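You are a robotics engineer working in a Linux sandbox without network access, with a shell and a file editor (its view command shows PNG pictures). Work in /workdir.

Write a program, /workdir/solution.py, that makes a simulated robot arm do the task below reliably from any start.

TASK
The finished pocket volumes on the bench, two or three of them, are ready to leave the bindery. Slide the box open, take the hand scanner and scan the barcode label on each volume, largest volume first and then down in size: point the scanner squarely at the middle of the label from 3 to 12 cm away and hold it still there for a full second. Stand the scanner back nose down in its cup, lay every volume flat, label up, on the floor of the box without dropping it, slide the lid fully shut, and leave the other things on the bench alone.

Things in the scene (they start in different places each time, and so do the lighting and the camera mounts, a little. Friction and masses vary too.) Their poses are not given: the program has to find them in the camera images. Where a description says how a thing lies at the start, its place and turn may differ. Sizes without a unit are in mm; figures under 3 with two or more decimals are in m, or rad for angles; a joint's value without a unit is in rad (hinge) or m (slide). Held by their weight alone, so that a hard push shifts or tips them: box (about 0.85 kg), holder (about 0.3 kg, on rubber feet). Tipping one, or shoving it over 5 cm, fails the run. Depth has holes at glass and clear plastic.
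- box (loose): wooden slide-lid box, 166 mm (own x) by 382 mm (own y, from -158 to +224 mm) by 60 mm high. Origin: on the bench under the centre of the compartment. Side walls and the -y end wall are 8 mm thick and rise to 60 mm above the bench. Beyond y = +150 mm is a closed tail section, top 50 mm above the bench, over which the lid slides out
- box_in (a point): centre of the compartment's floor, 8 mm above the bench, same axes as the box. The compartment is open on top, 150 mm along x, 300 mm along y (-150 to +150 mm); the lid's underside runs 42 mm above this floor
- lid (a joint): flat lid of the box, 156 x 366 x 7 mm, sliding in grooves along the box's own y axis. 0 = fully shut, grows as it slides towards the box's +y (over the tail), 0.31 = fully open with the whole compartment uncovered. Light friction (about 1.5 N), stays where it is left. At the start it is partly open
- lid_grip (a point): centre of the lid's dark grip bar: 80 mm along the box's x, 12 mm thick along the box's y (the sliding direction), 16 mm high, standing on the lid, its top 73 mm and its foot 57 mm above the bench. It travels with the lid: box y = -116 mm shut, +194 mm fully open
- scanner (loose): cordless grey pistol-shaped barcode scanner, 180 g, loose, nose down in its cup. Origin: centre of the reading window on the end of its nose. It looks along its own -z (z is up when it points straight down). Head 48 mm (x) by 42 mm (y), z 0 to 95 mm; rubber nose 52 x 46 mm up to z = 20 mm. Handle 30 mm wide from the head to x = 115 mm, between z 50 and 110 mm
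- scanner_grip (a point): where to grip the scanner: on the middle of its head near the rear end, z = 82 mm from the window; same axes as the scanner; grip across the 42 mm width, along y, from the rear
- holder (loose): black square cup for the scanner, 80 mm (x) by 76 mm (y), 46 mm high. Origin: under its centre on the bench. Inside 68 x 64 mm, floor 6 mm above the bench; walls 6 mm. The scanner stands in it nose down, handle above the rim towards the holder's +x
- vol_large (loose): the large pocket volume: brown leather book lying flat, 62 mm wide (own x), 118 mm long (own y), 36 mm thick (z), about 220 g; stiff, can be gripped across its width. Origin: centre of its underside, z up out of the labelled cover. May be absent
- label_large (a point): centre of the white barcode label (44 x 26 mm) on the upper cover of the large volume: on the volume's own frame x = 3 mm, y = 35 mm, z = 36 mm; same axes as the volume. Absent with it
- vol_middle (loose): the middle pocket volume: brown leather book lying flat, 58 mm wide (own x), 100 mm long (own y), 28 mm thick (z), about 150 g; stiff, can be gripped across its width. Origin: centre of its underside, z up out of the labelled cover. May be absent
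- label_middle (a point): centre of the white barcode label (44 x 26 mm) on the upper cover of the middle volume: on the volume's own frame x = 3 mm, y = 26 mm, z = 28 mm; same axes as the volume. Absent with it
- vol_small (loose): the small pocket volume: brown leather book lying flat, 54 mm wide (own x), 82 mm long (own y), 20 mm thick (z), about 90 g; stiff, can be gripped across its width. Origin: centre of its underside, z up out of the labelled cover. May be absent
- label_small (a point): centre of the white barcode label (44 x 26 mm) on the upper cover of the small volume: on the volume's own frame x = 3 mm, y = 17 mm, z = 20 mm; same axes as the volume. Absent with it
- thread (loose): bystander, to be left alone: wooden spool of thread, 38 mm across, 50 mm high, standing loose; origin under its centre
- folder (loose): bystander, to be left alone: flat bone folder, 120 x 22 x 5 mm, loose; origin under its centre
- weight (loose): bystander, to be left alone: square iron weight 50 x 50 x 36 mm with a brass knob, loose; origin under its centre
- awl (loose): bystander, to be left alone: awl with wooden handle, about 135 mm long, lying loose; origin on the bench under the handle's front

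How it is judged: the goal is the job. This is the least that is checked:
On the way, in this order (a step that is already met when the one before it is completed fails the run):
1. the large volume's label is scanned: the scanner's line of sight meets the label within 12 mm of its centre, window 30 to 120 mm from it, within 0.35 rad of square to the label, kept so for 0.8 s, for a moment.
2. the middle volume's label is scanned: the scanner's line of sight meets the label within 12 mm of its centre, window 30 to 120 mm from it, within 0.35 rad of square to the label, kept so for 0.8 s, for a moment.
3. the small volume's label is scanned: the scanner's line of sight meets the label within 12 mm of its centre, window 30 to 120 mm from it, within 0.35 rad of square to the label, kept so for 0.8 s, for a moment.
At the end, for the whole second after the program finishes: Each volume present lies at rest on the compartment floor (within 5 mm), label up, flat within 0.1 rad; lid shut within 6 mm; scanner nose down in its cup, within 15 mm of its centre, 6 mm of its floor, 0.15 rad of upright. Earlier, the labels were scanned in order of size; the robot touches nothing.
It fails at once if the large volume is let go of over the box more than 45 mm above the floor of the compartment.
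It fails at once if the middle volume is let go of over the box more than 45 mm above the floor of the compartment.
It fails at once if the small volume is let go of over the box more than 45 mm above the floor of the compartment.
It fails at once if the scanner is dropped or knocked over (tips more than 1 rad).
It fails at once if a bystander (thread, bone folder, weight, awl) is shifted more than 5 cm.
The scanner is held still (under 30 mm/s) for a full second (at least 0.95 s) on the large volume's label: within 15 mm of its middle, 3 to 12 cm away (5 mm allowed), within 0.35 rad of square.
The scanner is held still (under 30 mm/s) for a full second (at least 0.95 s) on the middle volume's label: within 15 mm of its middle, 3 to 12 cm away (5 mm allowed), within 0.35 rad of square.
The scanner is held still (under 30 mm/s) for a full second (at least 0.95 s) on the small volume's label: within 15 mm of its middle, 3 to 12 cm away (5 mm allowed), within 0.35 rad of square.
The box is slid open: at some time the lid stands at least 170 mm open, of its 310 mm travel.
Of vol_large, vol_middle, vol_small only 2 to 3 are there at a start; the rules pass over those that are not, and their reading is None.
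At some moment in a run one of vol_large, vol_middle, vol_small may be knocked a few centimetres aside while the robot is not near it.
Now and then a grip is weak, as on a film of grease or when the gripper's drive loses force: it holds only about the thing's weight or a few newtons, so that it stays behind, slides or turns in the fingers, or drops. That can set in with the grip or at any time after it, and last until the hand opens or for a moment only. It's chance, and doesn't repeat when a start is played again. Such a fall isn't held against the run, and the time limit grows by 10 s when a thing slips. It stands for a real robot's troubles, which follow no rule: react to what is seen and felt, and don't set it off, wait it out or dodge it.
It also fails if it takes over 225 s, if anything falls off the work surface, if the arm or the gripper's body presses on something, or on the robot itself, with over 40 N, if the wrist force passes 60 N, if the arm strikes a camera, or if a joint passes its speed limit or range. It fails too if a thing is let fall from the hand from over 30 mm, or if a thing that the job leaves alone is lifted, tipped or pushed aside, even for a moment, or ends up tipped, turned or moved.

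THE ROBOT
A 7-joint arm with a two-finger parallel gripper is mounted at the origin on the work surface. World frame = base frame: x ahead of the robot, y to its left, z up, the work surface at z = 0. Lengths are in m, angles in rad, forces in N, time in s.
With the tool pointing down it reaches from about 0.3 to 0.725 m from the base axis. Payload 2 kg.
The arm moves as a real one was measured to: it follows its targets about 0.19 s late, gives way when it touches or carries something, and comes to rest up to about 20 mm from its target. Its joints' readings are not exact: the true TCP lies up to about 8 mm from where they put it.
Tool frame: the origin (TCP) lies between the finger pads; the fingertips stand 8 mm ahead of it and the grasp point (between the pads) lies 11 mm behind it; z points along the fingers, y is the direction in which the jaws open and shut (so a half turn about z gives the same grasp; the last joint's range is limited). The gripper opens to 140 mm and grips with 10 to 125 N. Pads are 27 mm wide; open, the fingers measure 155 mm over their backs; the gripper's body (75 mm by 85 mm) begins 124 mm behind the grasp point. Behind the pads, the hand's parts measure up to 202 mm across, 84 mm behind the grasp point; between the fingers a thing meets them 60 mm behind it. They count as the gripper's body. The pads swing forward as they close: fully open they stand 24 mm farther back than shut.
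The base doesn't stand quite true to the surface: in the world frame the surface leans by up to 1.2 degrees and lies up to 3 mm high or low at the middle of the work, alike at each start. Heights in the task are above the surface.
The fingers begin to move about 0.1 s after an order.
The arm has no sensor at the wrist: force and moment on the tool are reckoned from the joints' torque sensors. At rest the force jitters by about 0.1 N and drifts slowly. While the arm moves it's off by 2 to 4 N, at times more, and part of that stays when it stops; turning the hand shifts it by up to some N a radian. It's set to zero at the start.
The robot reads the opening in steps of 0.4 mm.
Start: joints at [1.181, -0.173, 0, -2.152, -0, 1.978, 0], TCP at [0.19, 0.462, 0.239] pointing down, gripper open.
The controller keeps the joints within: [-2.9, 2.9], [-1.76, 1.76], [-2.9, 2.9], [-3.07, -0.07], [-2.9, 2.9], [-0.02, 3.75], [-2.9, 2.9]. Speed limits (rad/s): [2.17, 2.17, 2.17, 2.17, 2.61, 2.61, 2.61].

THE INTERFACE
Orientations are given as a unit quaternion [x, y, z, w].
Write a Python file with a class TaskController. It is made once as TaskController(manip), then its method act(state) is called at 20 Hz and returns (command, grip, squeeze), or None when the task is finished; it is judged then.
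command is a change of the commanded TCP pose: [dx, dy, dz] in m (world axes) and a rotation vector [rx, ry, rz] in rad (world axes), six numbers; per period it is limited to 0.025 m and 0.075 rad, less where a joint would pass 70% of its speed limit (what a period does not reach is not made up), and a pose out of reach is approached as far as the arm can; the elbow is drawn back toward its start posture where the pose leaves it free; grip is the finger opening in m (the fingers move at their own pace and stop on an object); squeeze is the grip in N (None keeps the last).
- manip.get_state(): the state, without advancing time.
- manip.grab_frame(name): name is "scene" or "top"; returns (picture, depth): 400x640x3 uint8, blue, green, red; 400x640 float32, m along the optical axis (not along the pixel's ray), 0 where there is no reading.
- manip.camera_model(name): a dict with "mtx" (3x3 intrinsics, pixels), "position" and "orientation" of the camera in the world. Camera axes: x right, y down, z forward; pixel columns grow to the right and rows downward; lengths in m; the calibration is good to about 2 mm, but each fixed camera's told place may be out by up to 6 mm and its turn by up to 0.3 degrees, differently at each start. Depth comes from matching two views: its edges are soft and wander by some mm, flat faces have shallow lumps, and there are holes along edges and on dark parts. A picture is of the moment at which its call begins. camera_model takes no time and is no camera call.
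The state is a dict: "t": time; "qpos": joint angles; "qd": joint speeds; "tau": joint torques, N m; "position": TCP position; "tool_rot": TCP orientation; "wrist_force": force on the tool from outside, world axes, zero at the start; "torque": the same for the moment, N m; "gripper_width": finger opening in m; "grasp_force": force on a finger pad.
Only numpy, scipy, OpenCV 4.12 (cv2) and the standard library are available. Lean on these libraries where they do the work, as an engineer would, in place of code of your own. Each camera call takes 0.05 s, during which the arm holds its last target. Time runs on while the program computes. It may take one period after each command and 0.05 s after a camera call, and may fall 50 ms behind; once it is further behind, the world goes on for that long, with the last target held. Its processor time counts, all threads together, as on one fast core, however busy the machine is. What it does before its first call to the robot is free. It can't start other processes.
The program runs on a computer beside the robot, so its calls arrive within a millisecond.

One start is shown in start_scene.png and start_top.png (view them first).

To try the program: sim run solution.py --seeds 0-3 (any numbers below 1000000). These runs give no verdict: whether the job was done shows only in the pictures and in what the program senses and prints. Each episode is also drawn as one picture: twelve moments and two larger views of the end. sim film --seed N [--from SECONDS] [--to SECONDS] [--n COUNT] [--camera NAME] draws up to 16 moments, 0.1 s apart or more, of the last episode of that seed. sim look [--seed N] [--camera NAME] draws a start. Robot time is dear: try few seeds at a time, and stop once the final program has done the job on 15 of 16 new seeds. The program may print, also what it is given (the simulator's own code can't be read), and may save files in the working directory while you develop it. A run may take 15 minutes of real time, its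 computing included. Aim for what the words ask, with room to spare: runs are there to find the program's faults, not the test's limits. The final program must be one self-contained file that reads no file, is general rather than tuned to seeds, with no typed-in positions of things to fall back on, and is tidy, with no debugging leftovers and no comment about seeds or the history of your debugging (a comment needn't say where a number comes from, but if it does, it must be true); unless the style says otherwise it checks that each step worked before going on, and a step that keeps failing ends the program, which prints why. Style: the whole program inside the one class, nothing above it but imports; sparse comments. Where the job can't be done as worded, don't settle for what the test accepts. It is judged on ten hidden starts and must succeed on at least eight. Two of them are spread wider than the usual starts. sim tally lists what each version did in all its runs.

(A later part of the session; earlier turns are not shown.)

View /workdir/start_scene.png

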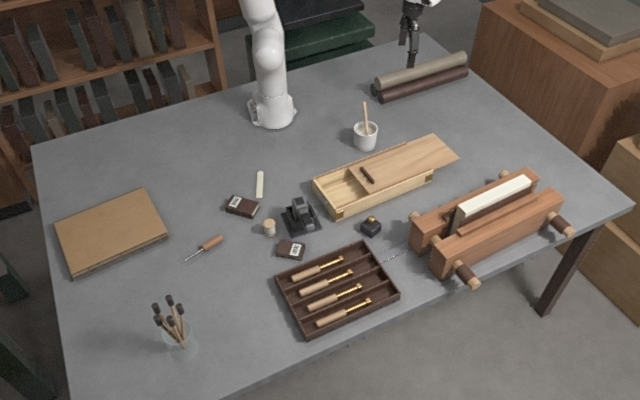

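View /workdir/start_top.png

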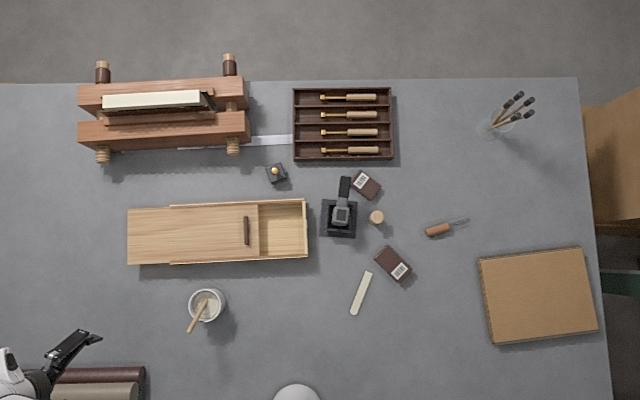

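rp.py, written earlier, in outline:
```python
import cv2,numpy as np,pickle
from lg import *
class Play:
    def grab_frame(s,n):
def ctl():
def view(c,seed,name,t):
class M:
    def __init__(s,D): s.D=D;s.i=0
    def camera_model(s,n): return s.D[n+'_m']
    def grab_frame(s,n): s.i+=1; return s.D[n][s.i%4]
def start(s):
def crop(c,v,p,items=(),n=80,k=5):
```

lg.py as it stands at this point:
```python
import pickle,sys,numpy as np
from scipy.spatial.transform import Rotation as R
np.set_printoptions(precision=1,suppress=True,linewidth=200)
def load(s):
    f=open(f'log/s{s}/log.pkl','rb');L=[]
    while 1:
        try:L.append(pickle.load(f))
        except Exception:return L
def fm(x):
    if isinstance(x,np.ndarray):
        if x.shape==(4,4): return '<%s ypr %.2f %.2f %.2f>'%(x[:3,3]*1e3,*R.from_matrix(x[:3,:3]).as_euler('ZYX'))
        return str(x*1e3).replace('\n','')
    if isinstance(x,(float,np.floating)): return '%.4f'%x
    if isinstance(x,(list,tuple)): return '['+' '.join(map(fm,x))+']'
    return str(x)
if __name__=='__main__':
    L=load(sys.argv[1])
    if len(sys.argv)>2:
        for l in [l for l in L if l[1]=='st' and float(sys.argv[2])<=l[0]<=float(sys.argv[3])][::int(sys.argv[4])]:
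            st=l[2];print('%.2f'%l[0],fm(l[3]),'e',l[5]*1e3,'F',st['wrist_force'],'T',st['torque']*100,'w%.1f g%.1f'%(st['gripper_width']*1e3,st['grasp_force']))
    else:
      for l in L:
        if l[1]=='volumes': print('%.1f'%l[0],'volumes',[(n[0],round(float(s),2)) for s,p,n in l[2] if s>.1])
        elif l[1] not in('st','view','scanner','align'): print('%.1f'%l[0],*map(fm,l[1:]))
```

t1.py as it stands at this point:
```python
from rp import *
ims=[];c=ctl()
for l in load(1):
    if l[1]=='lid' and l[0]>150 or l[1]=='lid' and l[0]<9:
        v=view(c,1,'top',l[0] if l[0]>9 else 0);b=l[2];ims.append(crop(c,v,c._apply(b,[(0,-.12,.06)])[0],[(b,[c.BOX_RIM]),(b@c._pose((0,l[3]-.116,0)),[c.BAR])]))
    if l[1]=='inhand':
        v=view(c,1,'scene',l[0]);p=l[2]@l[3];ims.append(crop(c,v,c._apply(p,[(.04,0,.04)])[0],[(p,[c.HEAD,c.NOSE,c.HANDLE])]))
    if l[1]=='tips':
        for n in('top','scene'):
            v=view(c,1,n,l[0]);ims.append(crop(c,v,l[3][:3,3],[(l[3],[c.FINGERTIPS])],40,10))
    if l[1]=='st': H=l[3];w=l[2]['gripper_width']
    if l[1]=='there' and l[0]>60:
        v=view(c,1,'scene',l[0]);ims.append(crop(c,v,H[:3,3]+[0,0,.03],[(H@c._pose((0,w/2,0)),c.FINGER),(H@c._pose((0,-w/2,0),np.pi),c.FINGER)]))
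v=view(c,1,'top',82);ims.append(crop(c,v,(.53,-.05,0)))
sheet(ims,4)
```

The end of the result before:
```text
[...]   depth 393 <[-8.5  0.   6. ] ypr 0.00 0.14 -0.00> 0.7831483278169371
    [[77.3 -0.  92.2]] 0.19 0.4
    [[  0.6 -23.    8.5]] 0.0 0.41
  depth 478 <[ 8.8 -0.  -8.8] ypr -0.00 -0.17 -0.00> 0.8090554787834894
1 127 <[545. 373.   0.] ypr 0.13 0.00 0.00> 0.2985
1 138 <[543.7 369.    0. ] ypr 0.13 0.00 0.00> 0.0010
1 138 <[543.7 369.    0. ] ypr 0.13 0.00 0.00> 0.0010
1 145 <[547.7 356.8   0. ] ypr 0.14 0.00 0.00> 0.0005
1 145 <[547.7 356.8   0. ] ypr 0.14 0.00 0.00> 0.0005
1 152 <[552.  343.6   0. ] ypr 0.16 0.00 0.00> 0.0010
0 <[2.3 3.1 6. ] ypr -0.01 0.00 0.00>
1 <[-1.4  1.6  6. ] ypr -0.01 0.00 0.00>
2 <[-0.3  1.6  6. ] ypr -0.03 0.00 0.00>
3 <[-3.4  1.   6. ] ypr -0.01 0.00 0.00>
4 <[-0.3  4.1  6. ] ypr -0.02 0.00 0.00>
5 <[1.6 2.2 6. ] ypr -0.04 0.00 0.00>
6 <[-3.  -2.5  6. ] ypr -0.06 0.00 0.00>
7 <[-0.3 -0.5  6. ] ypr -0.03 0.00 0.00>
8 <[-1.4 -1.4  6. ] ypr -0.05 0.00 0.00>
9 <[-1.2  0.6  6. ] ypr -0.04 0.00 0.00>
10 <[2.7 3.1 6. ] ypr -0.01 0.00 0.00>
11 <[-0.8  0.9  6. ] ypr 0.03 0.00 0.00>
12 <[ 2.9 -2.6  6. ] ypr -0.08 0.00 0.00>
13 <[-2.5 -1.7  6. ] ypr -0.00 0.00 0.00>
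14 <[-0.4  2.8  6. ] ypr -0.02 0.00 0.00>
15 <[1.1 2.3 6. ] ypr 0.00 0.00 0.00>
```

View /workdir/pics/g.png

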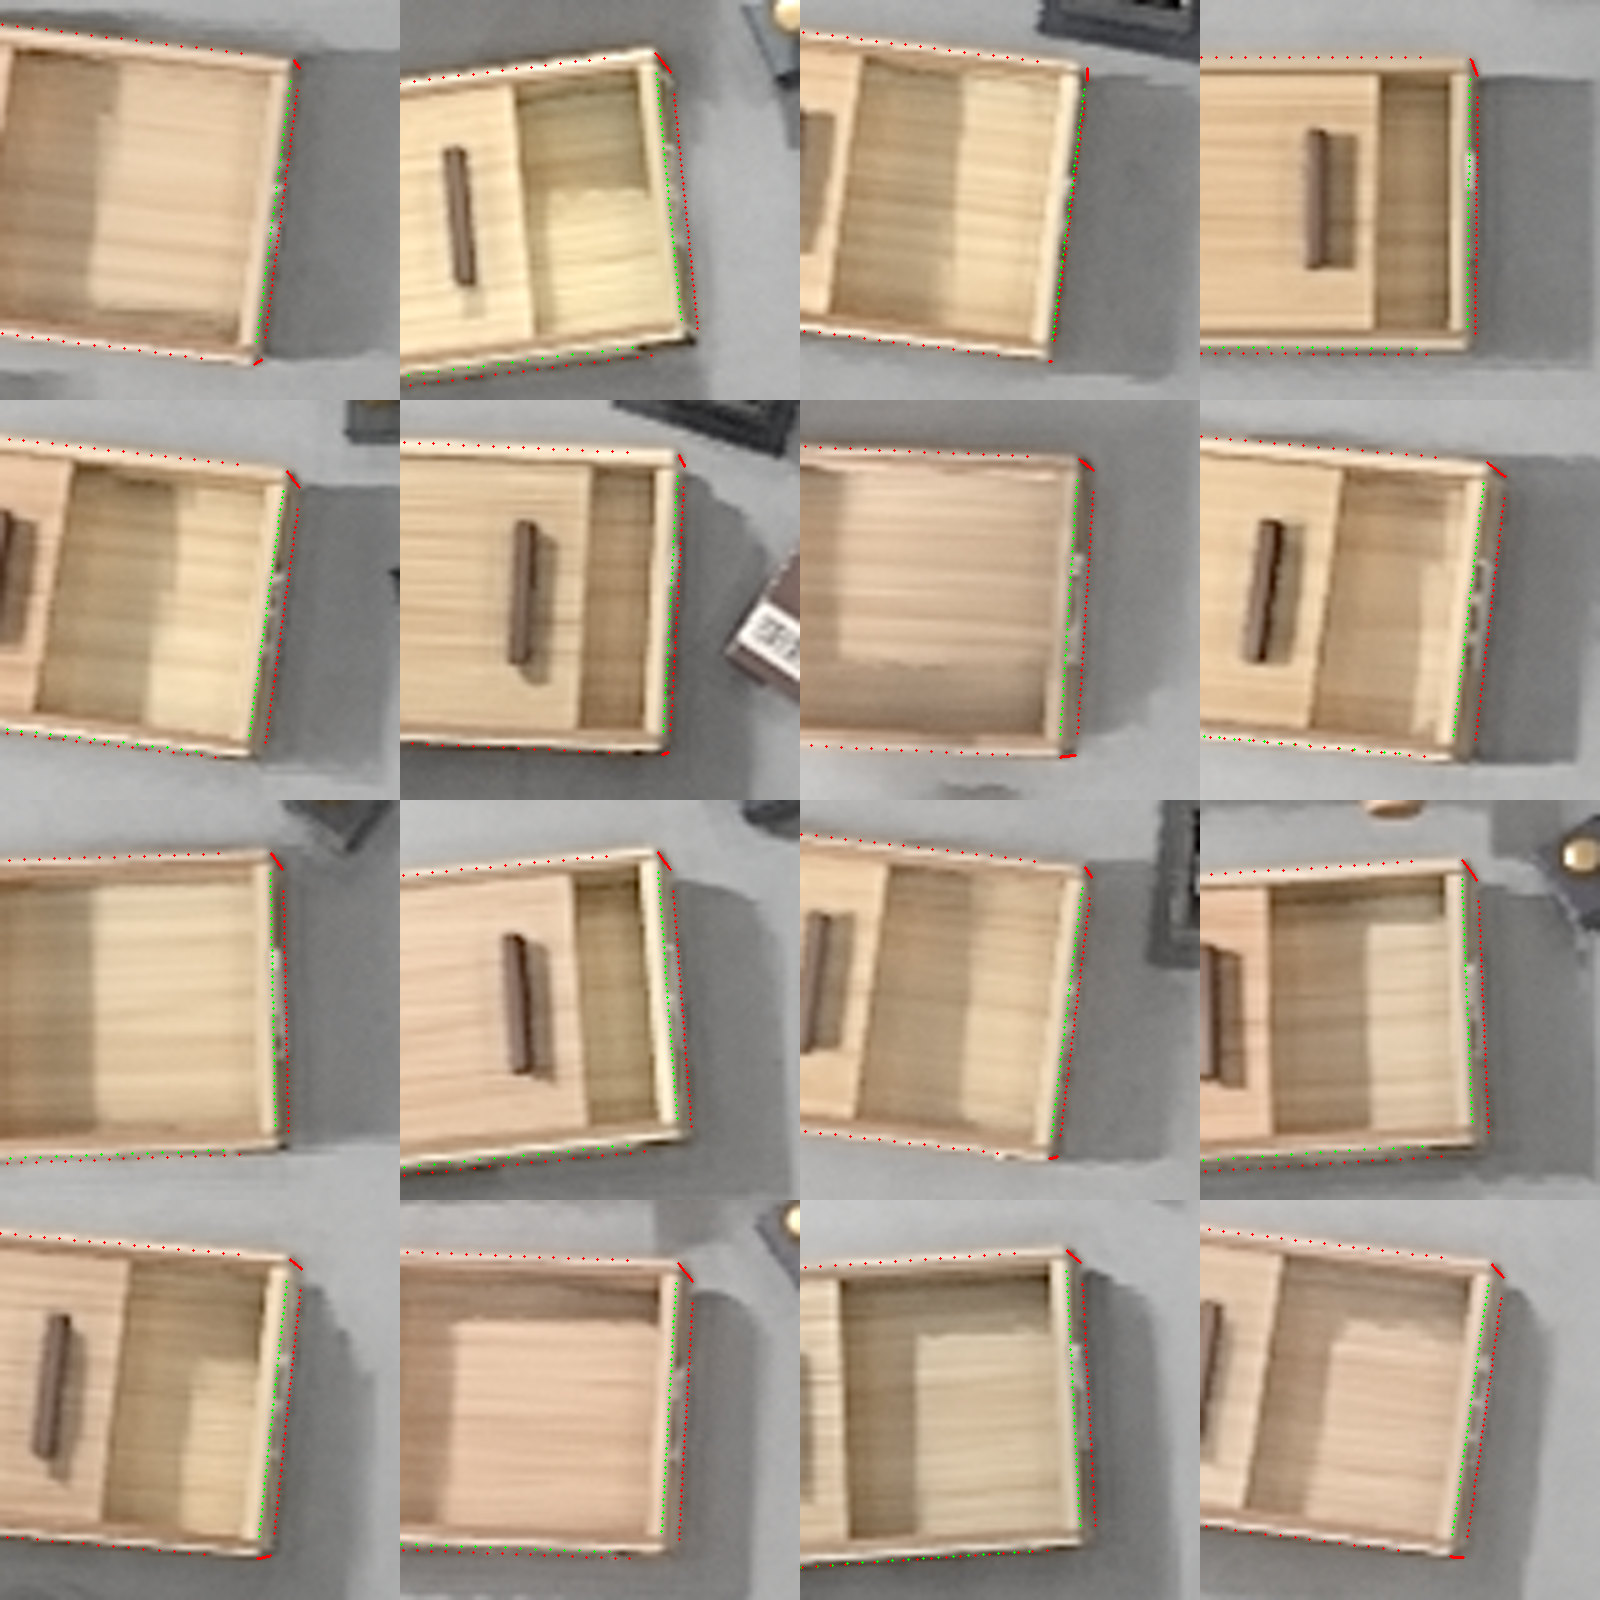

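```bash
cd /workdir; cat > t3.py <<'E'
from rp import *
c=ctl();ims=[]
for s,ts in((0,(0,16,24)),(1,(0,18,26))):
  b=[l[2] for l in load(s) if l[1]=='lid'][0]
  for t in ts:
    v=view(c,s,'top',t);q=b
    for i in range(5): q=c._refit_box(v,q)
    print(s,t,fm(q),c._find_bar(v,q))
    ims.append(crop(c,v,c._apply(b,[(0,.15,.06)])[0],[(b,[c.BOX_RIM]),(q,[c.BOX_RIM])],300,2))
sheet(ims,3)
E
python3 t3.py; python3 lg.py 0 7.8 10.6 3;  python3 lg.py 0 14.8 16.4 2; sim film --seed 0 --from 8.5 --to 16 --n 16
```

View /workdir/pics/g.png

```text
0 0 <[457.4 164.2   0. ] ypr -0.13 0.00 0.00> (np.float64(0.029000000000000137), np.float32(0.3307576))
0 16 <[465.7 241.3   0. ] ypr -0.10 0.00 0.00> (np.float64(0.0960000000000002), np.float32(0.43766737))
0 24 <[467.6 241.6   0. ] ypr -0.12 0.00 0.00> (np.float64(0.13600000000000023), np.float32(0.46903664))
1 0 <[553.  295.9   0. ] ypr 0.10 0.00 0.00> (np.float64(-0.041999999999999926), np.float32(0.37796935))
1 18 <[544.7 371.9   0. ] ypr 0.13 0.00 0.00> (np.float64(0.1060000000000002), np.float32(0.37555614))
1 26 <[544.8 372.4   0. ] ypr 0.13 0.00 0.00> (np.float64(0.14750000000000024), np.float32(0.37693417))
7.81 <[ 458.1 -137.6  171.1] ypr -1.57 -0.69 0.00> e [ 1.9 -2.4 -1.1 -3.   2.6 -4.8] F [ 0.4 -6.4  1.2] T [ 60.3  -1.2 -24.7] w0.0 g0.0
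8.31 <[ 458.6 -133.6  172.5] ypr -1.57 -0.69 0.00> e [ 1.8  0.6 -0.9 -1.5  3.2 -1.2] F [-1.5 -6.8  3.5] T [ 27.6  11.2 -47.6] w0.0 g0.0
8.46 <[ 460.3 -131.3  172.4] ypr -1.56 -0.69 -0.00> e [ 0.1  0.4 -1.3  0.8  3.  -5.4] F [ 0.  -8.2  1.9] T [ 27.9   1.6 -40.4] w34.3 g0.0
8.61 <[ 465.2 -122.4  171. ] ypr -1.50 -0.68 -0.02> e [ -4.8   1.6  -1.7   9.9   4.7 -11.6] F [-1.2 -8.8  2.3] T [ 15.6  17.8 -54.6] w35.9 g0.0
8.76 <[ 466.8 -102.9  163.5] ypr -1.40 -0.65 -0.06> e [-6.5  1.5  2.4 11.3 -0.2 -4.3] F [ 1.4 -9.2  0.7] T [ 13.2   0.1 -40.2] w35.9 g0.0
8.91 <[464.8 -75.7 156.2] ypr -1.27 -0.58 -0.10> e [-4.6  1.3  4.9  6.  -7.6  5.7] F [ 1.4 -8.5  2.2] T [ -5.   -9.1 -36.4] w35.9 g0.0
9.06 <[462.4 -42.9 153.7] ypr -1.12 -0.51 -0.13> e [-2.3  1.1  1.6  0.7 -7.4  8.2] F [-0.7 -7.7  2.1] T [-10.6  27.2 -53.6] w35.9 g0.0
9.21 <[459.6  -5.4 151.6] ypr -0.96 -0.42 -0.14> e [ 0.4 -0.1 -2.9 -4.  -2.9  5.8] F [ 0.5 -7.   0.9] T [ -9.2  20.5 -40.5] w35.9 g0.0
9.36 <[456.3  33.8 145.8] ypr -0.79 -0.33 -0.14> e [ 3.5 -1.1 -4.  -4.9 -1.3  3.3] F [ 3.2 -4.7 -0.1] T [  2.1 -11.2 -21.8] w35.9 g0.0
9.51 <[452.6  71.6 138.8] ypr -0.63 -0.25 -0.12> e [ 7.1 -0.8 -3.7 -7.1 -1.2  2.1] F [ 2.6 -7.4  0.1] T [-64.6  -5.1 -43.1] w35.9 g0.0
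9.66 <[449.5 105.1 130.7] ypr -0.48 -0.16 -0.10> e [ 10.    1.6  -2.1 -10.   -2.9   2.6] F [ 1.8 -6.7 -0.1] T [-65.6   2.6 -36.6] w35.9 g0.0
9.81 <[452.  135.4 125. ] ypr -0.35 -0.10 -0.07> e [ 7.4  3.4 -2.1 -7.7 -2.9  3.5] F [ 3.4 -6.2  1.1] T [-72.1 -34.5 -33.4] w35.9 g0.0
9.96 <[458.  162.5 120.1] ypr -0.24 -0.05 -0.04> e [ 1.4  2.4 -1.9 -4.1  0.4  2.4] F [ 1.7 -6.7 -0.1] T [-99.7  -2.  -26.4] w35.9 g0.0
10.11 <[462.9 181.6 114.1] ypr -0.16 -0.02 -0.01> e [-3.6  1.5  0.8 -0.5  3.8  0.9] F [ 1.6 -2.9  1. ] T [-37.4 -11.7 -12.6] w35.9 g0.0
10.26 <[463.9 190.  108.2] ypr -0.13 -0.01 -0.01> e [-4.6  1.8  3.2  4.4  1.8 -0.8] F [ 2.8 -5.1 -0.1] T [-81.6 -33.1 -21.9] w35.9 g0.0
10.41 <[461.5 192.5 104.4] ypr -0.11 0.00 -0.01> e [-2.2  0.9  2.2  5.7 -4.7 -5.8] F [ 3.2 -2.7 -1. ] T [-42.1 -42.2 -19.6] w35.9 g0.0
10.56 <[460.7 194.5 104.4] ypr -0.11 0.01 -0.00> e [-1.4 -1.1  0.6  3.7 -5.6 -8. ] F [ 2.4 -3.1 -0.2] T [-50.1 -31.3 -16.5] w35.9 g0.0
14.81 <[480.3 355.9  82. ] ypr -0.12 0.00 -0.00> e [-2.  -3.7  5.5  1.1 -2.2 -0.5] F [ 2.6 -3.4  0.4] T [-49.4 -28.7 -16.6] w35.9 g0.0
14.91 <[480.3 355.3  94.5] ypr -0.12 0.00 -0.00> e [-2.9 -4.3  5.1  1.5 -1.7  0.1] F [ 2.8 -4.2 -3.1] T [-81.8 -30.8 -19.5] w35.9 g0.0
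15.01 <[478.5 352.3 110.4] ypr -0.12 0.00 -0.00> e [-4.7 -6.   1.3  1.6 -0.3  1.9] F [ 3.9 -1.8 -0.6] T [-32.6 -53.7 -20.5] w35.9 g0.0
15.11 <[473.6 344.2 125.9] ypr -0.13 -0.00 -0.00> e [-7.9 -8.5 -3.3  1.8  1.9  7.3] F [ 2.9 -3.6  0.1] T [-63.7 -29.5 -16.8] w35.9 g0.0
15.21 <[463.  328.9 138.5] ypr -0.13 -0.00 -0.00> e [-9.4 -8.9 -5.   4.2  0.5 14.7] F [ 3.2 -2.7  0.1] T [-44.3 -38.9 -18.4] w35.9 g0.0
15.31 <[447.2 306.8 149.5] ypr -0.14 0.00 -0.01> e [-8.8 -6.6 -3.5  7.7 -4.8 15.7] F [ 4.1 -3.  -1.8] T [-56.1 -55.1 -23.8] w35.9 g0.0
15.41 <[427.8 280.1 161.8] ypr -0.13 0.01 -0.01> e [ -6.9  -2.8  -1.3   9.5 -11.6  13. ] F [ 2.3 -2.7 -2.5] T [-47.7 -20.4 -12.3] w35.9 g0.0
15.51 <[406.4 251.8 177.3] ypr -0.13 0.01 -0.01> e [ -4.5   0.8  -1.2   9.2 -15.5   9.7] F [ 4.1 -3.2 -2.6] T [-54.7 -54.7 -21.5] w35.9 g0.0
15.61 <[384.  224.3 195.5] ypr -0.13 0.01 -0.01> e [ -1.7   2.9  -3.3   6.8 -14.8   6.6] F [ 4.9 -1.8  0.5] T [-19.5 -73.  -23.4] w35.9 g0.0
15.71 <[361.6 199.  213.8] ypr -0.12 0.01 -0.00> e [  1.5   3.2  -5.8   2.9 -10.4   3.7] F [ 4.9 -3.3  0.3] T [-53.4 -71.8 -27.3] w35.9 g0.0
15.81 <[340.6 176.  229.5] ypr -0.12 0.00 0.00> e [ 4.4  2.6 -6.5 -1.2 -4.1  1.2] F [ 2.1 -4.5  0.3] T [-69.3 -25.5 -19.1] w35.9 g0.0
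15.91 <[322.6 155.6 240.9] ypr -0.12 -0.00 0.00> e [ 6.4  2.2 -4.8 -4.5  2.  -0.5] F [ 1.  -2.6 -0.6] T [-46.7  -5.2 -13.3] w35.9 g0.0
16.01 <[309.  138.8 248.5] ypr -0.12 -0.01 0.01> e [ 6.9  1.9 -1.5 -7.3  6.8 -1.2] F [ 2.1 -3.   0.9] T [-43.3 -25.9 -19.1] w35.9 g0.0
16.11 <[300.2 127.2 253.3] ypr -0.12 -0.01 0.01> e [ 6.4  1.4  1.3 -9.9 11.  -1.3] F [ 1.2 -4.9  0.3] T [-74.6  -9.5 -19.5] w35.9 g0.0
16.21 <[296.3 121.6 256.2] ypr -0.12 -0.01 0.01> e [  5.3   0.5   2.5 -12.3  14.4  -1.3] F [ 1.5 -3.7 -0.1] T [-58.3 -14.1 -17.8] w35.9 g0.0
16.31 <[295.9 120.  256.9] ypr -0.12 -0.01 0.01> e [  4.3   0.2   3.  -12.3  14.5  -1.9] F [ 1.2 -3.6 -0.2] T [-56.2  -5.8 -13.4] w35.9 g0.0
picture: /workdir/pics/part_1_0.png
```

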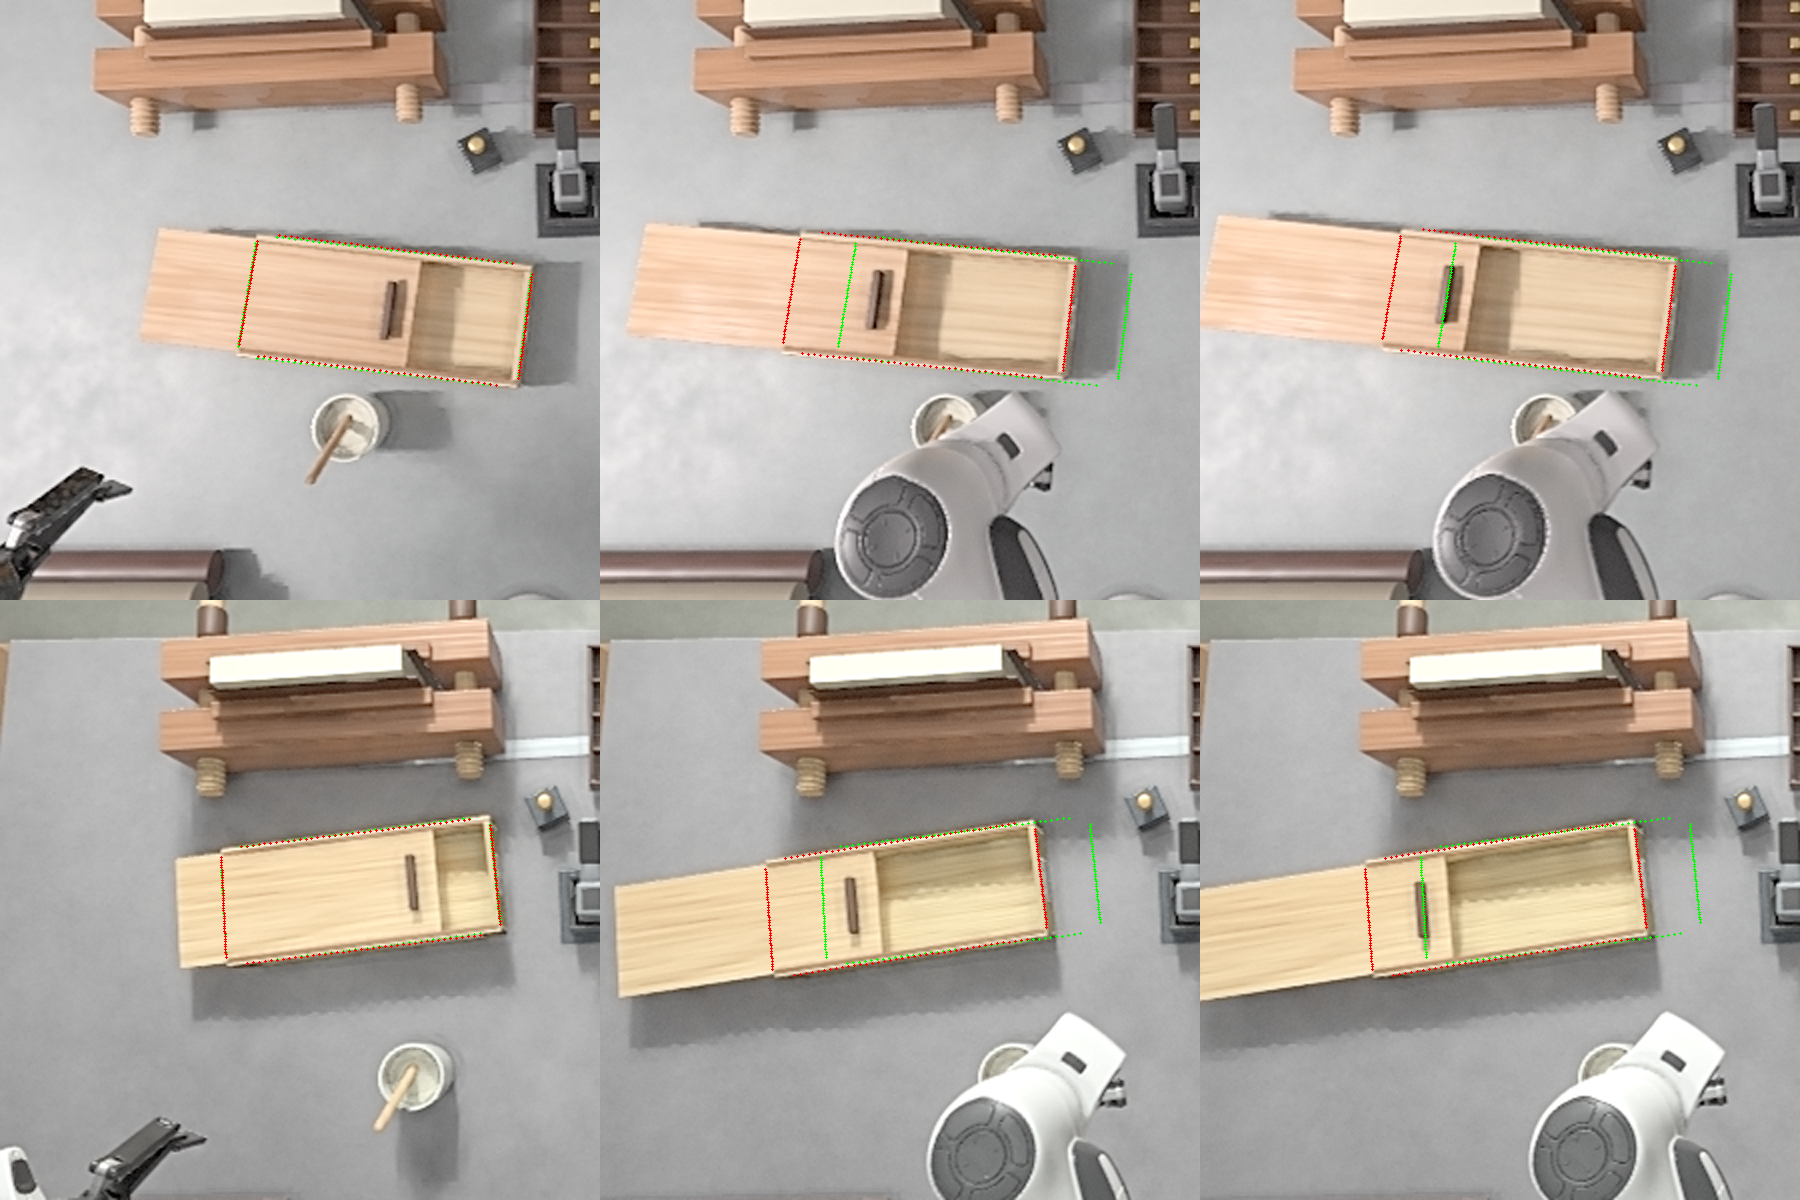

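```bash
cd /workdir; cat > t1.py <<'E'
from rp import *
ims=[];c=ctl()
for l in load(0):
    if l[1]=='tips':
        for n in('top','scene'):
            v=view(c,0,n,l[0]);ims.append(crop(c,v,l[3][:3,3],[(l[3],[c.FINGERTIPS]),(l[2],[c.FINGERTIPS])],50,8))
sheet(ims,4)
E
python3 t1.py; python3 lg.py 0 11.2 11.8 1; python3 lg.py 0 18.5 21.8 4; python3 lg.py 0 4.9 5.9 1; sim film --seed 0 --from 10.9 --to 15.3 --n 12 --camera top
```

View /workdir/pics/g.png

View /workdir/pics/part_2_0.png

```text
11.21 <[457.5 192.7  72.8] ypr -0.12 0.00 -0.00> e [ 1.8  0.7  1.3  2.  -3.5 -0.8] F [ 2.7 -3.4 -0.9] T [-54.1 -32.1 -20.8] w35.9 g0.0
11.26 <[457.4 192.8  69.8] ypr -0.12 0.00 -0.00> e [ 1.9  0.6  2.7  2.9 -4.6 -1. ] F [ 1.1 -4.  -0.7] T [-60.5  -5.1 -11.1] w35.9 g0.0
11.31 <[457.5 193.   67.9] ypr -0.12 0.00 -0.00> e [ 1.7  0.4  3.6  3.2 -4.9 -1.1] F [ 2.5 -2.9 -1.6] T [-47.5 -28.7 -16.8] w26.0 g0.0
11.36 <[457.8 193.5  67.1] ypr -0.12 0.00 -0.00> e [ 1.4 -0.1  4.   2.3 -4.3 -0.6] F [ 2.1 -3.1 -1.3] T [-59.  -28.5  -8.3] w16.5 g0.0
11.41 <[458.2 193.9  67.2] ypr -0.12 0.00 -0.00> e [ 1.1 -0.6  3.8  1.5 -3.2 -0.8] F [ 2.3 -2.9 -0.6] T [-45.3 -21.7 -15.8] w16.2 g0.0
11.46 <[458.5 194.   67.3] ypr -0.12 0.00 -0.00> e [ 0.7 -0.6  3.7  1.  -2.2 -0.6] F [ 3.4 -3.8 -1.2] T [-63.8 -37.  -22. ] w16.2 g0.0
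11.51 <[458.8 194.   67.4] ypr -0.12 0.00 -0.00> e [ 0.5 -0.4  3.6  0.7 -1.7 -0.3] F [ 2.4 -3.3 -1.7] T [-56.5 -23.4 -15.9] w16.2 g0.0
11.56 <[459.  194.2  67.5] ypr -0.12 0.00 -0.00> e [ 0.4  0.1  3.5  0.5 -1.3 -0.4] F [ 2.5 -3.2 -1. ] T [-49.6 -26.1 -16. ] w16.2 g0.0
11.61 <[459.4 195.   68. ] ypr -0.12 0.00 -0.00> e [ 0.2  0.7  3.  -0.  -0.3 -1.6] F [ 1.6 -3.6 -0.3] T [-52.8 -14.9 -13.9] w16.2 g0.0
11.66 <[459.8 196.8  68.8] ypr -0.12 -0.00 0.00> e [ 0.   1.2  2.2 -1.1  1.3 -4.2] F [ 2.8 -4.4 -1.3] T [-71.5 -27.8 -19.9] w16.2 g0.0
11.71 <[460.1 199.3  69.6] ypr -0.11 -0.00 0.00> e [ 0.2  2.1  1.4 -2.3  3.1 -8.1] F [ 5.  -6.6 -3.3] T [-156.2  -64.8  -33.9] w16.2 g1.2
11.76 <[460.2 202.3  70.4] ypr -0.11 -0.00 0.00> e [  0.6   3.6   0.6  -3.2   4.8 -11.5] F [ 1.1 -7.5 -0.9] T [-147.2   -2.6  -17.7] w16.2 g0.9
18.50 <[477.1 342.  104.9] ypr -0.10 0.01 0.00> e [-3.5 -5.1  0.1 -3.8 -6.9  1.7] F [ 2.5 -4.1  1.2] T [-58.  -34.5 -18.8] w35.9 g0.0
18.70 <[475.5 340.1 102. ] ypr -0.10 0.01 -0.00> e [-1.9 -3.1  3.  -0.2 -5.5  0.3] F [ 2.3 -3.4 -1.6] T [-59.9 -22.9 -14.9] w35.9 g0.0
18.90 <[474.5 338.3 103.7] ypr -0.10 0.00 -0.00> e [-0.9 -1.3  1.3 -0.  -2.7  0.5] F [ 5.3 -4.4 -1.7] T [-76.9 -75.5 -32.5] w35.9 g0.0
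19.10 <[474.1 337.4 106.3] ypr -0.10 -0.00 0.00> e [-0.4 -0.4 -1.5 -1.2  0.6  0.9] F [ 4.2 -3.2 -0.4] T [-53.5 -55.  -24.1] w35.9 g0.0
19.30 <[472.4 336.1 101.7] ypr -0.10 -0.00 0.00> e [ 1.2  0.8 -3.3 -1.9  2.5  0.3] F [ 1.1 -3.1 -1.1] T [-54.1  -6.4 -10.9] w35.9 g0.0
19.50 <[470.4 334.4  87.8] ypr -0.10 -0.00 0.00> e [ 3.2  2.5 -4.5 -1.5  2.8  0.1] F [ 3.1 -2.8 -0.9] T [-46.6 -39.9 -19.8] w35.9 g0.0
19.70 <[471.9 337.8  81. ] ypr -0.09 -0.01 0.01> e [ 1.7 -0.8 -8.6 -4.5  6.9 -1.8] F [-1.2 -5.9  8.6] T [-108.1   88.8  -11.4] w35.9 g3.1
19.90 <[472.1 341.2  81.8] ypr -0.09 -0.01 0.01> e [  1.5  -4.2 -10.8  -7.6  11.2  -3.1] F [-1.9 -2.3 11.6] T [ -2.4 118.4 -14.7] w16.2 g6.4
20.10 <[472.4 343.7  81.8] ypr -0.09 -0.01 0.01> e [  2.    0.5 -10.8  -8.   11.4  -1. ] F [-3.5 -6.2 16.5] T [-96.9 169.4 -14. ] w16.2 g8.5
20.30 <[474.4 363.2  81.7] ypr -0.10 -0.01 0.01> e [  2.2   4.4 -10.7  -7.6   9.2   0.1] F [-3.4 -4.5 20.9] T [-70.6 168.9 -11.2] w16.2 g9.9
20.50 <[477.1 387.1  81.6] ypr -0.09 -0.01 0.01> e [  0.9  -4.8 -10.6  -7.7   7.6  -2.9] F [-5.5 -3.8 24.5] T [-48.9 243.2 -10.2] w16.2 g12.7
20.70 <[477.9 393.7  81.6] ypr -0.09 -0.00 0.01> e [  0.4  -7.8 -10.6  -4.9   3.7  -2.9] F [-7.  -3.3 27.9] T [-28.1 307.1 -11.7] w16.2 g14.8
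20.90 <[478.  394.4  81.4] ypr -0.09 -0.00 0.00> e [  1.   -2.  -10.4  -3.    1.4  -1.6] F [-10.   -4.1  30.9] T [-37.6 382.5  -1. ] w16.2 g16.4
21.10 <[478.6 399.9  81.3] ypr -0.09 -0.00 0.00> e [  0.9  -2.  -10.3  -4.7   3.1  -1.5] F [-9.8 -3.4 35.7] T [-15.9 386.7  -6.2] w16.2 g18.2
21.30 <[479.1 404.6  81.1] ypr -0.09 -0.00 0.01> e [  0.5  -5.5 -10.1  -6.7   3.9  -1.8] F [-12.9  -1.4  38.9] T [ 26.7 462.9   9.5] w16.2 g20.2
21.50 <[479.1 405.4  81. ] ypr -0.10 -0.00 0.01> e [  0.5  -6.3 -10.   -7.9   2.7  -0.6] F [-11.4  -1.5  42.7] T [ 39.2 443.9   1.6] w16.2 g21.8
21.70 <[479.1 405.3  80.8] ypr -0.10 -0.00 0.01> e [ 0.5 -6.1 -9.8 -8.1  2.2  0.3] F [-12.6  -1.4  45.4] T [ 53.  482.6   2.9] w16.2 g23.6
4.91 <[440.8 281.3 170.3] ypr -1.57 -0.38 0.00> e [-0.8 -1.3 -0.3  2.9  2.9  2.9] F [-1.5 -7.9  0.2] T [-28.9  33.  -48.3] w0.0 g0.0
4.96 <[440.8 281.2 170.3] ypr -1.58 -0.38 0.00> e [-0.8 -1.2 -0.3  2.8  2.8  3.1] F [-2.  -7.6 -0.3] T [-20.6  41.  -49.6] w0.0 g0.0
5.01 <[440.8 281.1 170.3] ypr -1.58 -0.38 0.00> e [-0.8 -1.1 -0.3  2.7  2.7  3.5] F [-2.2 -7.8 -0.4] T [-23.   43.8 -51.8] w0.0 g0.0
5.06 <[440.9 281.  170.3] ypr -1.58 -0.38 0.00> e [-0.9 -1.  -0.3  2.6  2.6  3.9] F [-1.1 -8.1  0.4] T [-34.3  22.6 -45.9] w0.0 g0.0
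5.11 <[441.  280.9 170.2] ypr -1.58 -0.38 0.00> e [-1.  -0.9 -0.2  2.5  2.5  4.4] F [-2.3 -8.2  0.7] T [-34.3  39.1 -52. ] w0.0 g0.0
5.16 <[441.  280.7 170.2] ypr -1.58 -0.38 0.00> e [-1.  -0.7 -0.2  2.4  2.5  4.9] F [-2.7 -8.7  0.8] T [-44.5  42.1 -58. ] w0.0 g0.0
5.21 <[441.1 280.6 170.2] ypr -1.58 -0.38 0.00> e [-1.1 -0.6 -0.2  2.3  2.4  5.3] F [-2.9 -9.   1.6] T [-57.1  45.3 -63.6] w0.0 g0.0
5.56 <[441.2 280.4 170.2] ypr -1.58 -0.38 0.00> e [-1.2 -0.4 -0.2  2.1  2.1  6. ] F [-1.9 -8.8  1. ] T [-46.8  32.3 -53.8] w0.0 g0.0
5.61 <[441.2 280.4 170.2] ypr -1.58 -0.38 0.00> e [-1.2 -0.5 -0.2  2.1  2.1  6. ] F [-1.9 -8.6  1.1] T [-46.3  33.4 -54.5] w0.0 g0.0
5.66 <[441.2 280.3 170.2] ypr -1.58 -0.38 0.00> e [-1.2 -0.7 -0.2  1.9  2.1  6.2] F [-1.7 -8.8  0.9] T [-48.1  31.9 -53.8] w0.0 g0.0
5.71 <[441.2 280.  170.2] ypr -1.58 -0.38 0.00> e [-1.2 -1.3 -0.2  1.4  1.9  6.8] F [-0.5 -9.   0.5] T [-48.5  11.7 -46.2] w0.0 g0.0
5.76 <[441.3 279.  170.2] ypr -1.58 -0.38 0.00> e [-1.1 -2.5 -0.2  0.9  1.   8.5] F [-1.8 -5.8  0.5] T [  0.8  31.6 -40.5] w0.0 g0.0
5.81 <[441.5 277.1 169.8] ypr -1.58 -0.38 -0.00> e [-1.1 -4.1  0.2 -0.1 -0.4 11.7] F [-2.  -4.4  0. ] T [ 21.6  38.2 -37.9] w0.0 g0.0
5.86 <[441.6 273.9 169. ] ypr -1.59 -0.38 -0.00> e [-1.  -6.2  1.  -2.  -2.6 16.3] F [ 0.5 -6.2  1.7] T [-15.9 -10.3 -27. ] w0.0 g0.0
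picture: /workdir/pics/part_2_0.png
```

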